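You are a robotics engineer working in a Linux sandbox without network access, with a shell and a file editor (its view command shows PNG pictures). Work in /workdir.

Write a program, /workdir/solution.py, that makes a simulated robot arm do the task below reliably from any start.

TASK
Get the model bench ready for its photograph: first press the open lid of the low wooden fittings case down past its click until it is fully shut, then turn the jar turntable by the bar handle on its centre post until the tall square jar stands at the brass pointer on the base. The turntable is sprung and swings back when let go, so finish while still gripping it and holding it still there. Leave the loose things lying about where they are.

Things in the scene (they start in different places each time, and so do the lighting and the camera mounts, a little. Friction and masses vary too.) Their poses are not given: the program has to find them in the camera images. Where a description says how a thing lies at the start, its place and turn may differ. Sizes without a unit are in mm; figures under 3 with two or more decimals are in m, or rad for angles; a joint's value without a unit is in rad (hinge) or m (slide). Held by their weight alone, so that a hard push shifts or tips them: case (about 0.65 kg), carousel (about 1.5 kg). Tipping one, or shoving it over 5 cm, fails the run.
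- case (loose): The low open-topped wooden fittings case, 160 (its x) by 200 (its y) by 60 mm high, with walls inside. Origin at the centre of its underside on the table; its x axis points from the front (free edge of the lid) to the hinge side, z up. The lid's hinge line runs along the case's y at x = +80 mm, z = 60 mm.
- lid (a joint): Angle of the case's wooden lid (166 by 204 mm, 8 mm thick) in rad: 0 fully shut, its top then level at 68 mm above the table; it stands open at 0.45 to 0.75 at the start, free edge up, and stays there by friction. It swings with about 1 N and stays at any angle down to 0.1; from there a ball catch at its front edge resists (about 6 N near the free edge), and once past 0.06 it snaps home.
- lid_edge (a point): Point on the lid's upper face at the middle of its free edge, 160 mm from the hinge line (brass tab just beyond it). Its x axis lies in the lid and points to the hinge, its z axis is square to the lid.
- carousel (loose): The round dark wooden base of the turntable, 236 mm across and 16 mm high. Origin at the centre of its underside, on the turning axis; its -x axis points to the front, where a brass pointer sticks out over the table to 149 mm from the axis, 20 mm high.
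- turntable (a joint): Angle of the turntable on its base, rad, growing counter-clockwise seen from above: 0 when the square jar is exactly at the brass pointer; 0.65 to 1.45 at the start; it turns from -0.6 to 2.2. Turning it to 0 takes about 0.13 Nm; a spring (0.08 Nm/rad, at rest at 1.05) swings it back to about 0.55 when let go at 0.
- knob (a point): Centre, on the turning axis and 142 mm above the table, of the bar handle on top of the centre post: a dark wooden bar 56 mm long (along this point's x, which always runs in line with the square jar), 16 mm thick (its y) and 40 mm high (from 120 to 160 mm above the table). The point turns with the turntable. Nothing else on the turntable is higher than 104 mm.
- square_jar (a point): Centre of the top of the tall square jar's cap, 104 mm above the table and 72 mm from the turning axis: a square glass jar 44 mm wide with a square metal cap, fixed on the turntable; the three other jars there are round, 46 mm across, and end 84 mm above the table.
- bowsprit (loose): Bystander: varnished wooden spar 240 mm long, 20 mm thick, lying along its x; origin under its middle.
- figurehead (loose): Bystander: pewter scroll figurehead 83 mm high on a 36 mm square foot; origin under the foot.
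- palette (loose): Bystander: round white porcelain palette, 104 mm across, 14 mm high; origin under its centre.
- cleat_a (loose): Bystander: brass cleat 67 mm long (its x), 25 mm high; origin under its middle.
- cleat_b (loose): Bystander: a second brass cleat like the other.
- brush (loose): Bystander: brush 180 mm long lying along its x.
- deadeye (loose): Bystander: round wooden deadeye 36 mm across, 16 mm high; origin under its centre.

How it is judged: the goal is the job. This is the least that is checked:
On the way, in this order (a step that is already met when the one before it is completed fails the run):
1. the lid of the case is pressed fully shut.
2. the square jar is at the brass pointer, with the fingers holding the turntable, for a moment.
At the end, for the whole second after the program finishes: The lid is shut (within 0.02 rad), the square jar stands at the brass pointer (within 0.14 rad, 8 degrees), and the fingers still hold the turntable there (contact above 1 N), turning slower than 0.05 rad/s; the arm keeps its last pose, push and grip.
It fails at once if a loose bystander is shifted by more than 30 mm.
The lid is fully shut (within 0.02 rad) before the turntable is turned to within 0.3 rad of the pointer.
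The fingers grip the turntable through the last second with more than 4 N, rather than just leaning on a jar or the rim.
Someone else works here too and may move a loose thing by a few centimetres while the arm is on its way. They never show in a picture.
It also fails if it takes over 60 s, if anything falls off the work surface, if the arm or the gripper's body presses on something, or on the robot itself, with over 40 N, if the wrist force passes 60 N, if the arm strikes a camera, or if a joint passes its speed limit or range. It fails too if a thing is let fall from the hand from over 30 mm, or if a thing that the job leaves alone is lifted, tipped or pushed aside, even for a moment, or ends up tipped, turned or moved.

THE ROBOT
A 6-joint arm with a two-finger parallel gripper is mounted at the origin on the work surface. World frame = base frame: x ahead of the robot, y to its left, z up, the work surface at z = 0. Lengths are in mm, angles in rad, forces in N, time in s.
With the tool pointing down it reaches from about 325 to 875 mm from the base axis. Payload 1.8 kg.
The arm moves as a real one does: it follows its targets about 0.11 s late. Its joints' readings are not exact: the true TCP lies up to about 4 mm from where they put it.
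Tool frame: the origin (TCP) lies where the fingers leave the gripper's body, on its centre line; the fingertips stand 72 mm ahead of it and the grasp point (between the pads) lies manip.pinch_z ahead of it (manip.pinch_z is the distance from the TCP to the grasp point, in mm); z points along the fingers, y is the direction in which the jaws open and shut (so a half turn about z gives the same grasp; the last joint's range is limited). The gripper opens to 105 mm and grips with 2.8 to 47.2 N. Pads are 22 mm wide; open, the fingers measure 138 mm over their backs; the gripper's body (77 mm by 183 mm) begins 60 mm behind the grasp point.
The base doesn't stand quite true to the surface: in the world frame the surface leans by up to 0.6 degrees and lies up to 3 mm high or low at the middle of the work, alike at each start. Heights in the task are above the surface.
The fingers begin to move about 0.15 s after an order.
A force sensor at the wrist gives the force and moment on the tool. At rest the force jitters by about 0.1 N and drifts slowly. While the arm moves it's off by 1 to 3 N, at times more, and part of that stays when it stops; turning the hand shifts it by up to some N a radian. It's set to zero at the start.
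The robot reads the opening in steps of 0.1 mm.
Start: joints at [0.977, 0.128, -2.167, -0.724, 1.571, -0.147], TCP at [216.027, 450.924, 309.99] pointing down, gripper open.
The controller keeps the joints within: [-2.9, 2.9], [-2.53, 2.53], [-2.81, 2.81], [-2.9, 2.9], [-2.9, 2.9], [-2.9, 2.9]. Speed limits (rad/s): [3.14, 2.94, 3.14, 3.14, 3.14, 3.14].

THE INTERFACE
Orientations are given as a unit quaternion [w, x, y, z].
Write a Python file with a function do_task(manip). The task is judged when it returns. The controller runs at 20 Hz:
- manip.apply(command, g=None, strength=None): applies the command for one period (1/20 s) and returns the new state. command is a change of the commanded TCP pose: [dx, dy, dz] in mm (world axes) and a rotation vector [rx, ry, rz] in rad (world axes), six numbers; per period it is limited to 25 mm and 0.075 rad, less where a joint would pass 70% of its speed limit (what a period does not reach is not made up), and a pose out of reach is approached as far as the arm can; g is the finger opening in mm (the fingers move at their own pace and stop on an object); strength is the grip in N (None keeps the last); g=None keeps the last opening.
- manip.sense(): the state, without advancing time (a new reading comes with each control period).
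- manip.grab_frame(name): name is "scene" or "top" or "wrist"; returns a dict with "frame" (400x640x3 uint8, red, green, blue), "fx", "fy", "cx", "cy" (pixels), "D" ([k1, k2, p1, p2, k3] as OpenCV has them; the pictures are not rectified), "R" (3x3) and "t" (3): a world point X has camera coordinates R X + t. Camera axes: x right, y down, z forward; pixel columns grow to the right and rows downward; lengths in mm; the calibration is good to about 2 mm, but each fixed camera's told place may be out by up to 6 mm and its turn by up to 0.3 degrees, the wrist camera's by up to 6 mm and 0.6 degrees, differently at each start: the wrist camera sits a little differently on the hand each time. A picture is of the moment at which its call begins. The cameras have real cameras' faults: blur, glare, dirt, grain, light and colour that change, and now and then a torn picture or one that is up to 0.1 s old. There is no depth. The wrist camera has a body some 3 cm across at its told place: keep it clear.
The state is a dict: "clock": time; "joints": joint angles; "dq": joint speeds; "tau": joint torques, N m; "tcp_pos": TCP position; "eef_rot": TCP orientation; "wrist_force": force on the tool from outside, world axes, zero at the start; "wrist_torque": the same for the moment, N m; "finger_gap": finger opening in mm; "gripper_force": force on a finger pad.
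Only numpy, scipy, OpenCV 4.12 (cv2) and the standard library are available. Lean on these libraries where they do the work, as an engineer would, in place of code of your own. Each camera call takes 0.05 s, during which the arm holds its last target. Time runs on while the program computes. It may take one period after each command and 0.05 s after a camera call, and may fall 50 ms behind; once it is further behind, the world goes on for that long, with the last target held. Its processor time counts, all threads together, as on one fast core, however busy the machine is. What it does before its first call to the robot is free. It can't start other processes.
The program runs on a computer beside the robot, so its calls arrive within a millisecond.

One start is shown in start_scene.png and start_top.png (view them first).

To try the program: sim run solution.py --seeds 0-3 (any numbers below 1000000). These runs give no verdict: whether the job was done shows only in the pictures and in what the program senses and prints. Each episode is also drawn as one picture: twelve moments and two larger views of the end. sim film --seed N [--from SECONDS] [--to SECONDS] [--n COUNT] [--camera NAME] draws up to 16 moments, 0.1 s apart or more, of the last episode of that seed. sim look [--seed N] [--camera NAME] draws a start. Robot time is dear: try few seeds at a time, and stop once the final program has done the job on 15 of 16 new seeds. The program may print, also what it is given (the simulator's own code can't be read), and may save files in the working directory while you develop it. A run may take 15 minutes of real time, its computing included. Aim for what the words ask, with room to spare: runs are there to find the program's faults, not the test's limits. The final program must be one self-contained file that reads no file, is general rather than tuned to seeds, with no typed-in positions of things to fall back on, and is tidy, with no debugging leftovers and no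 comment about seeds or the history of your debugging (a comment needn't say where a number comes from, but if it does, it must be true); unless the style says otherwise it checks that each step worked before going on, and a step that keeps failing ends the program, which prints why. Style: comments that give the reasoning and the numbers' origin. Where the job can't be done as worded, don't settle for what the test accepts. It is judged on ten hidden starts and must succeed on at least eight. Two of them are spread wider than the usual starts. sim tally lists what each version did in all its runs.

View /workdir/start_scene.png

View /workdir/start_top.png

```bash
cd /workdir; ls -la; sim --help; sim run --help; sim look --help; sim film --help; python3 -V; nproc
```

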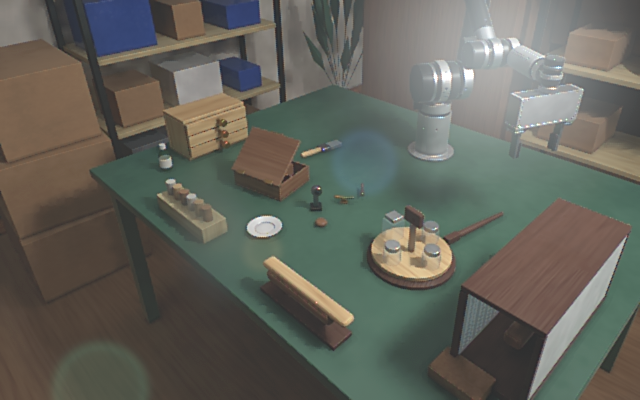

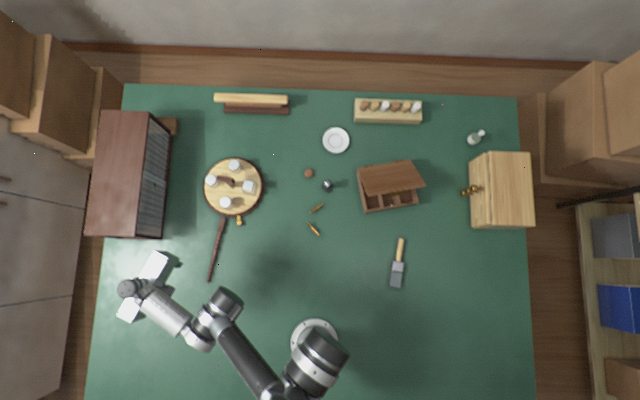

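```text
total 652
drwxr-xr-x  3 agent agent   4096 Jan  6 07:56 .
drwxr-xr-x 23 root  root    4096 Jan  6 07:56 ..
drwxr-xr-x  2 agent agent   4096 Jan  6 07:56 pics
-rw-r--r--  1 agent agent 280873 Jan  1  1970 start_scene.png
-rw-r--r--  1 agent agent 372662 Jan  1  1970 start_top.png
usage: sim [-h] {run,look,film,tally} ...

positional arguments:
  {run,look,film,tally}

options:
  -h, --help            show this help message and exit
usage: sim run [-h] [--seeds SEEDS] [--film] program

positional arguments:
  program

options:
  -h, --help     show this help message and exit
  --seeds SEEDS
  --film
usage: sim look [-h] [--seed SEED] [--camera CAMERA]

options:
  -h, --help       show this help message and exit
  --seed SEED
  --camera CAMERA
usage: sim film [-h] [--seed SEED] [--from START] [--to STOP] [--n N]
                [--camera CAMERA]

options:
  -h, --help       show this help message and exit
  --seed SEED
  --from START
  --to STOP
  --n N
  --camera CAMERA
Python 3.13.15
4
```

```bash
cd /workdir; for s in 0 1 2 3; do sim look --seed $s; done; sim look --seed 0 --camera wrist; ls -la pics; sim tally; python3 -c "import matplotlib; print(1)"; python3 -c "import PIL; print(1)"
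```

```text
picture: /workdir/pics/look_1.png
picture: /workdir/pics/look_2.png
picture: /workdir/pics/look_3.png
picture: /workdir/pics/look_4.png
picture: /workdir/pics/look_5.png
total 1860
drwxr-xr-x 2 agent agent   4096 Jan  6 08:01 .
drwxr-xr-x 3 agent agent   4096 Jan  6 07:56 ..
-rw-r--r-- 1 agent agent 519976 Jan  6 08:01 look_1.png
-rw-r--r-- 1 agent agent 336238 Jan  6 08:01 look_2.png
-rw-r--r-- 1 agent agent 355664 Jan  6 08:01 look_3.png
-rw-r--r-- 1 agent agent 345555 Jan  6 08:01 look_4.png
-rw-r--r-- 1 agent agent 330293 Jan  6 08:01 look_5.png
no runs yet
1
Traceback (most recent call last):
  File "<string>", line 1, in <module>
    import matplotlib; print(1)
    ^^^^^^^^^^^^^^^^^
ModuleNotFoundError: No module named 'matplotlib'
```

View /workdir/pics/look_1.png

View /workdir/pics/look_2.png

View /workdir/pics/look_3.png

View /workdir/pics/look_4.png

View /workdir/pics/look_5.png

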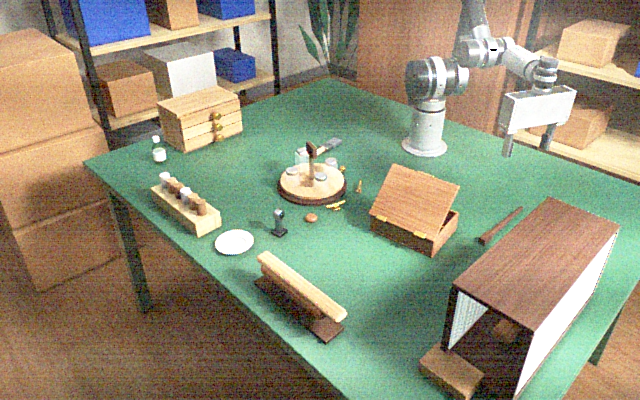

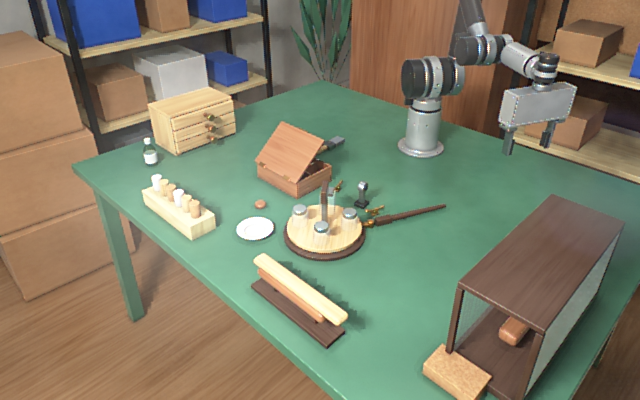

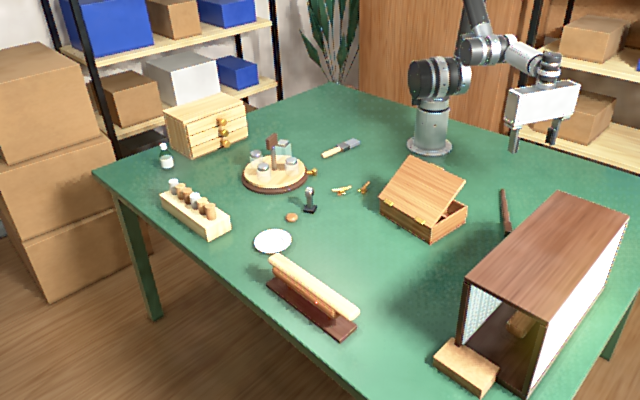

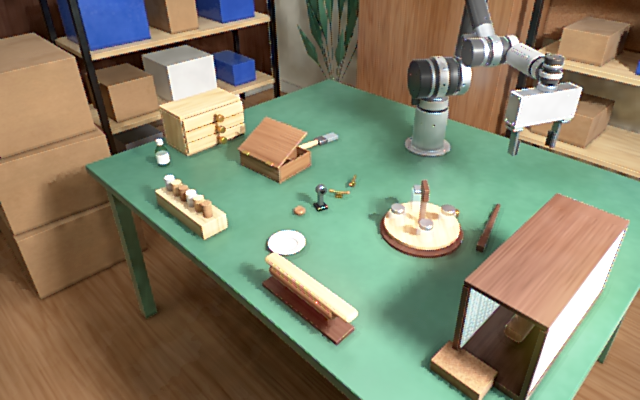

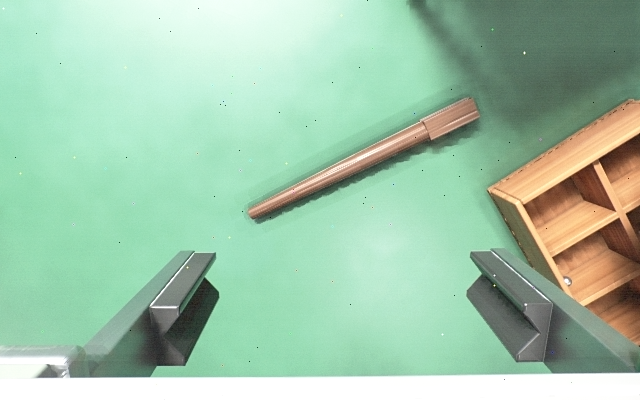

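```bash
mkdir -p /workdir/dev /workdir/data; cd /workdir; cat > dev/cap0.py <<'E'
import numpy as np, pickle, os, time
def do_task(manip):
    s=manip.sense(); print(s, manip.pinch_z, [a for a in dir(manip) if a[0]!='_'])
    out={'s':s}
    for n in ('top','scene','wrist'):
        out[n]=[manip.grab_frame(n) for i in range(3)]
        print(n,{k:v for k,v in out[n][0].items() if k!='frame'})
    k=len([f for f in os.listdir('/workdir/data') if f.startswith('s0_')])
    pickle.dump(out,open('/workdir/data/s0_%d.pkl'%k,'wb'))
E
time sim run dev/cap0.py --seeds 0; ls data pics
```

```text
seed 0: ran (1.75 s)
  peaks (forces smoothed over 0.04 s; joint_speed as a share of its limit): {'wrist_N': 0.01, 'joint_speed': 0.0}
  printed:
    {'clock': 0.0, 'joints': array([ 0.97729937,  0.128808  , -2.16789121, -0.72374148,  1.57080329,
           -0.14670383]), 'dq': array([ 3.72068567e-04, -2.36449052e-04, -6.51182920e-04, -1.15029733e-03,
           -2.25116562e-04, -1.35519723e-06]), 'tau': array([-1.89780579e-02, -2.56205789e+01,  1.92387981e+01, -3.29107778e+00,
           -6.84805943e-03,  1.39578300e-03]), 'tcp_pos': array([215.79227377, 450.57599061, 309.08250334]), 'eef_rot': array([ 4.32838810e-04,  8.46189700e-01,  5.32880684e-01, -9.90241845e-04]), 'wrist_force': array([0., 0., 0.]), 'wrist_torque': array([-8.91413874e-05, -1.25424780e-03,  7.58707538e-04]), 'gripper_force': 0.0, 'finger_gap': 105.336} 60.0 ['Unreachable', 'apply', 'grab_frame', 'pinch_z', 'sense']
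    top {'fx': 366.18, 'fy': 366.23, 'cx': 321.49, 'cy': 195.12, 'D': array([-0.03299,  0.0374 ,  0.00034, -0.00014, -0.01302]), 'R': array([[-0.00729221, -0.99996977, -0.00270036],
           [-0.98218441,  0.00766955, -0.18776307],
           [ 0.1877781 ,  0.00128305, -0.98221064]]), 't': array([ -11.36679439,  554.98413531, 1299.67355632])}
    scene {'fx': 474.3, 'fy': 474.3, 'cx': 326.2, 'cy': 172.1, 'D': array([ 0.16, -0.22,  0.  ,  0.  ,  0.  ]), 'R': array([[-0.70757919,  0.70653892,  0.0115951 ],
           [ 0.36327984,  0.3777912 , -0.85164639],
           [-0.60610184, -0.59839499, -0.52398854]]), 't': array([ 368.92581837,  -92.30161017, 1851.06112632])}
    wrist {'fx': 393.1, 'fy': 392.61, 'cx': 321.73, 'cy': 201.0, 'D': array([-5.357e-02,  5.939e-02, -7.800e-04, -1.000e-05, -2.017e-02]), 'R': array([[ 9.02304044e-01, -4.31100210e-01, -1.46448335e-04],
           [-4.17481670e-01, -8.73884692e-01,  2.49067462e-01],
           [-1.07501014e-01, -2.24673439e-01, -9.68486127e-01]]), 't': array([  6.31499671, 452.05650202, 519.47779614])}
1 run
data:
s0_0.pkl

pics:
look_1.png
look_2.png
look_3.png
look_4.png
look_5.png

real	0m4.411s
user	0m0.024s
sys	0m0.015s
```

```bash
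cd /workdir; cat > dev/a.py <<'E'
import pickle,numpy as np,cv2
from scipy.spatial.transform import Rotation as Ro
np.set_printoptions(precision=3,suppress=True)
d=pickle.load(open('data/s0_0.pkl','rb'))
s=d['s'];q=s['eef_rot'];Rt=Ro.from_quat([*q[1:],q[0]]).as_matrix();print(Rt)
for n in('top','scene','wrist'):
    c=d[n][0];C=-c['R'].T@c['t'];print(n,C)
print('cam in tool',Rt.T@(C-s['tcp_pos']),Rt.T@c['R'].T)
ims=[]
for n in('top','scene'):
  c=d[n][0];K=np.array([[c['fx'],0,c['cx']],[0,c['fy'],c['cy']],[0,0,1]])
  xs=np.arange(1000,0,-2.);ys=np.arange(900,-900,-2.)
  X,Y=np.meshgrid(xs,ys,indexing='ij');P=np.stack([X,Y,0*X],-1).reshape(-1,3)
  uv=cv2.projectPoints(P,cv2.Rodrigues(c['R'])[0],c['t'],K,c['D'])[0].reshape(*X.shape,2).astype('f4')
  im=cv2.remap(c['frame'],uv,None,cv2.INTER_LINEAR)[...,::-1].copy()
  for i in range(0,500,50): im[i]=im[i]//2
  for i in range(0,900,50): im[:,i]=im[:,i]//2
  ims.append(im)
cv2.imwrite('dev/o.png',np.vstack(ims))
E
python3 dev/a.py
```

View /workdir/dev/o.png

```text
[[ 0.432  0.902 -0.001]
 [ 0.902 -0.432 -0.002]
 [-0.002 -0.    -1.   ]]
top [ 300.964  -17.29  1380.728]
scene [1416.507  881.876  887.049]
wrist [238.872 514.481 390.515]
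cam in tool [ 67.429  -6.824 -81.575] [[ 0.001 -0.969 -0.247]
 [ 1.     0.001  0.   ]
 [-0.    -0.247  0.969]]
```

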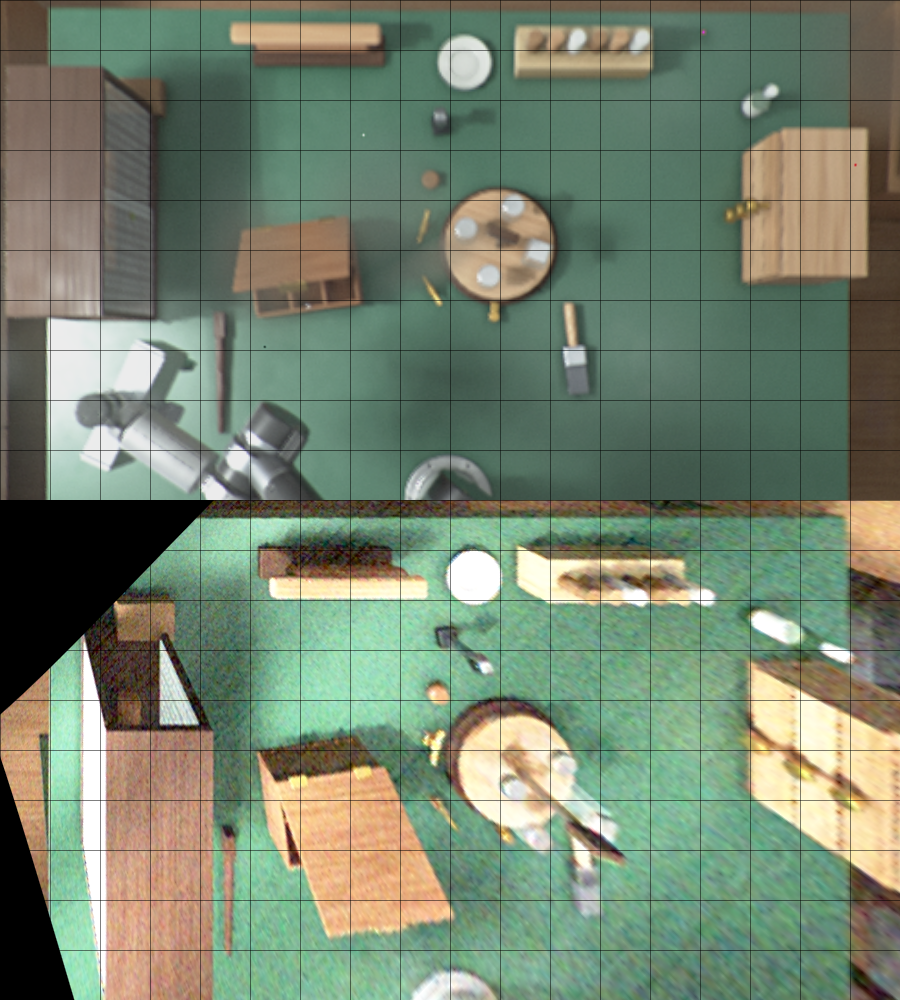

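```bash
cd /workdir; cat > dev/cap1.py <<'E'
import numpy as np, pickle, os
from scipy.spatial.transform import Rotation as Ro
def rot(s):
    q=s['eef_rot'];return Ro.from_quat([*q[1:],q[0]])
def down(y): return Ro.from_euler('z',y)*Ro.from_euler('x',np.pi)
def do_task(manip):
    s=manip.sense(); out={'s':s,'w':[]}
    for n in ('top','scene','wrist'):
        out[n]=[manip.grab_frame(n) for i in range(3)]
    p=s['tcp_pos'].copy();R=rot(s)
    for tgt,y in (((520,230,340),0.3),((520,0,340),0),((520,-230,340),-0.3)):
        d=np.array(tgt)-p; w=(down(y)*R.inv()).as_rotvec()
        n=int(max(np.linalg.norm(d)/14,np.linalg.norm(w)/.045,6))+1
        u=np.diff((1-np.cos(np.linspace(0,np.pi,n+1)))/2)
        for k in u: manip.apply(np.r_[d*k,w*k])
        p=p+d;R=down(y)
        for i in range(7): s=manip.apply(np.zeros(6))
        print(s['clock'],s['tcp_pos']-p,(rot(s)*R.inv()).as_rotvec(),s['joints'],s['wrist_force'])
        out['w'].append((s,[manip.grab_frame('wrist') for i in range(2)]))
    k=len([f for f in os.listdir('/workdir/data') if f.startswith('s1_')])
    pickle.dump(out,open('/workdir/data/s1_%d_%d.pkl'%(k,os.getpid()),'wb'))
E
time sim run dev/cap1.py --seeds 1-6; ls data pics
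cat > dev/b.py <<'E'
import pickle,numpy as np,cv2,glob
rows=[]
for f in sorted(glob.glob('data/s1_*')):
    d=pickle.load(open(f,'rb'))
    rows.append(np.hstack([d['top'][0]['frame'][:,80:560]]+[w[1][0]['frame'] for w in d['w']])[...,::-1])
cv2.imwrite('dev/o.png',cv2.resize(np.vstack(rows),None,fx=.75,fy=.75,interpolation=cv2.INTER_AREA))
E
python3 dev/b.py
```

View /workdir/dev/o.png

```text
seed 1: ran (6.15 s)
  peaks (forces smoothed over 0.04 s; joint_speed as a share of its limit): {'wrist_N': 1.49, 'joint_speed': 0.27}
  printed:
    2.15 [-0.20312535  0.86146043  2.2205237 ] [ 0.00138157 -0.00462801  0.0012382 ] [ 0.2890841   0.23031418 -1.91432071 -0.57866839  1.57080423 -0.01215408] [-1.7186864   0.00384358  0.20051353]
    3.45 [ 0.60317093 -0.23218373  0.55351257] [-3.48739351e-05 -2.94769671e-04 -1.73528810e-03] [-0.14132746  0.12083379 -2.05476262 -0.60509683  1.57080306 -0.13959217] [-2.4919245   0.27984141  0.25473809]
    4.75 [-0.16992078  1.09030694  2.08332029] [-0.00269728 -0.00447186  0.00078261] [-0.54386148  0.22877108 -1.91718306 -0.58038015  1.5708042  -0.24464407] [-2.91525689  0.66854683  0.08387123]
seed 2: ran (6.15 s)
  peaks (forces smoothed over 0.04 s; joint_speed as a share of its limit): {'wrist_N': 1.49, 'joint_speed': 0.27}
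  printed:
    2.15 [-0.20247921  0.86208348  2.21699511] [ 0.00137868 -0.00462237  0.00124199] [ 0.28908513  0.23032149 -1.91431933 -0.57866809  1.57080307 -0.01215685] [-0.526366   -0.54834464  0.03189344]
    3.45 [ 0.60356904 -0.2336583   0.55084741] [-3.35552266e-05 -2.90916876e-04 -1.74002546e-03] [-0.1413304   0.12083909 -2.05476337 -0.60509889  1.57080383 -0.13959037] [-0.55135349 -0.56236378  0.07715501]
    4.75 [-0.16887718  1.09092692  2.08435869] [-0.0026961  -0.00447583  0.00078137] [-0.54386036  0.22877097 -1.91718147 -0.58038123  1.57080725 -0.24464171] [-0.87995687 -0.41690346  0.27803046]
seed 3: ran (6.15 s)
  peaks (forces smoothed over 0.04 s; joint_speed as a share of its limit): {'wrist_N': 1.49, 'joint_speed': 0.27}; upsets: ['carousel was moved 25 mm at 1.1 s']
  printed:
    2.15 [-0.20305518  0.86254786  2.21924491] [ 0.0013809  -0.00462527  0.00123919] [ 0.28908588  0.23031728 -1.91431919 -0.57866714  1.57080436 -0.0121533 ] [ 0.0481551  -0.77886958 -0.43990287]
    3.45 [ 0.60441378 -0.23283113  0.55123375] [-3.46363648e-05 -2.91985225e-04 -1.73861113e-03] [-0.14132832  0.12084051 -2.05476117 -0.60509931  1.57080291 -0.13958971] [-0.22798028 -0.9549513  -0.46867094]
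    4.75 [-0.16850331  1.09261812  2.08631015] [-0.00270023 -0.0044772   0.00078551] [-0.54385673  0.22876736 -1.91718154 -0.58038101  1.57080443 -0.24464222] [-0.12541892 -0.79827795 -0.31930462]
seed 4: ran (6.15 s)
  peaks (forces smoothed over 0.04 s; joint_speed as a share of its limit): {'wrist_N': 1.49, 'joint_speed': 0.27}
  printed:
    2.15 [-0.20332622  0.86246423  2.2179859 ] [ 0.00137806 -0.00462382  0.00124117] [ 0.28908646  0.23031863 -1.91432039 -0.5786675   1.57080206 -0.0121547 ] [-0.25623631  1.88269362  0.06657622]
    3.45 [ 0.60351757 -0.23331486  0.55109051] [-3.53868950e-05 -2.92288450e-04 -1.74020854e-03] [-0.1413293   0.12083863 -2.05476424 -0.60510091  1.57080221 -0.13958909] [1.1322747  1.88100367 0.15861159]
    4.75 [-0.16877031  1.092374    2.08539568] [-0.00269887 -0.00447797  0.0007861 ] [-0.54385774  0.22876831 -1.91718364 -0.580384    1.57080599 -0.24464382] [0.65980396 2.50630765 0.12876134]
seed 5: ran (6.15 s)
  peaks (forces smoothed over 0.04 s; joint_speed as a share of its limit): {'wrist_N': 1.49, 'joint_speed': 0.27}
  printed:
    2.15 [-0.2041222   0.86255874  2.21685584] [ 0.00137741 -0.00461915  0.00124022] [ 0.28908685  0.23031881 -1.91432081 -0.57866343  1.57080275 -0.01215336] [ 1.00592573 -0.17136437  0.09128174]
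    3.45 [ 0.60326992 -0.23393698  0.54941073] [-3.32086405e-05 -2.87281974e-04 -1.74374084e-03] [-0.14133097  0.12084076 -2.05476403 -0.60509756  1.57080366 -0.13958723] [ 1.30116118 -0.74034529 -0.21249371]
    4.75 [-0.16889315  1.09165933  2.08402719] [-0.00269717 -0.00447237  0.00078061] [-0.54385857  0.22877092 -1.91718093 -0.58037824  1.57080454 -0.24463916] [ 1.92643916 -0.70610489  0.14443601]
seed 6: ran (6.15 s)
  peaks (forces smoothed over 0.04 s; joint_speed as a share of its limit): {'wrist_N': 1.49, 'joint_speed': 0.27}
  printed:
    2.15 [-0.2040706   0.86234171  2.21749418] [ 0.00137953 -0.00462183  0.00124251] [ 0.28908613  0.23031764 -1.9143224  -0.57866702  1.57080403 -0.01215637] [ 0.93714031 -0.8114192   0.0162138 ]
    3.45 [ 0.60275895 -0.23261139  0.5515581 ] [-3.42121712e-05 -2.92272300e-04 -1.73502195e-03] [-0.14132848  0.12083601 -2.05476543 -0.60509929  1.57080337 -0.13959346] [ 1.294208   -1.71571098  0.12416155]
    4.75 [-0.17028819  1.09291888  2.08412083] [-0.0026966 -0.0044742  0.0007861] [-0.54385831  0.22876661 -1.91718729 -0.58038156  1.57080598 -0.24464439] [ 0.75643892 -2.52309978  0.21627006]
seed 1 drawn, picture: /workdir/pics/film_7_1.png
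seed 2 drawn, picture: /workdir/pics/film_7_2.png
seed 3 drawn, picture: /workdir/pics/film_7_3.png
seed 4 drawn, picture: /workdir/pics/film_7_4.png
seed 5 drawn, picture: /workdir/pics/film_7_5.png
seed 6 drawn, picture: /workdir/pics/film_7_6.png
6 run
data:
s0_0.pkl
s1_0_1684.pkl
s1_1_1678.pkl
s1_2_1681.pkl
s1_3_1687.pkl
s1_4_4793.pkl
s1_5_4796.pkl

pics:
film_7_1.png
film_7_2.png
film_7_3.png
film_7_4.png
film_7_5.png
film_7_6.png
look_1.png
look_2.png
look_3.png
look_4.png
look_5.png

real	0m26.900s
user	0m0.034s
sys	0m0.014s
```

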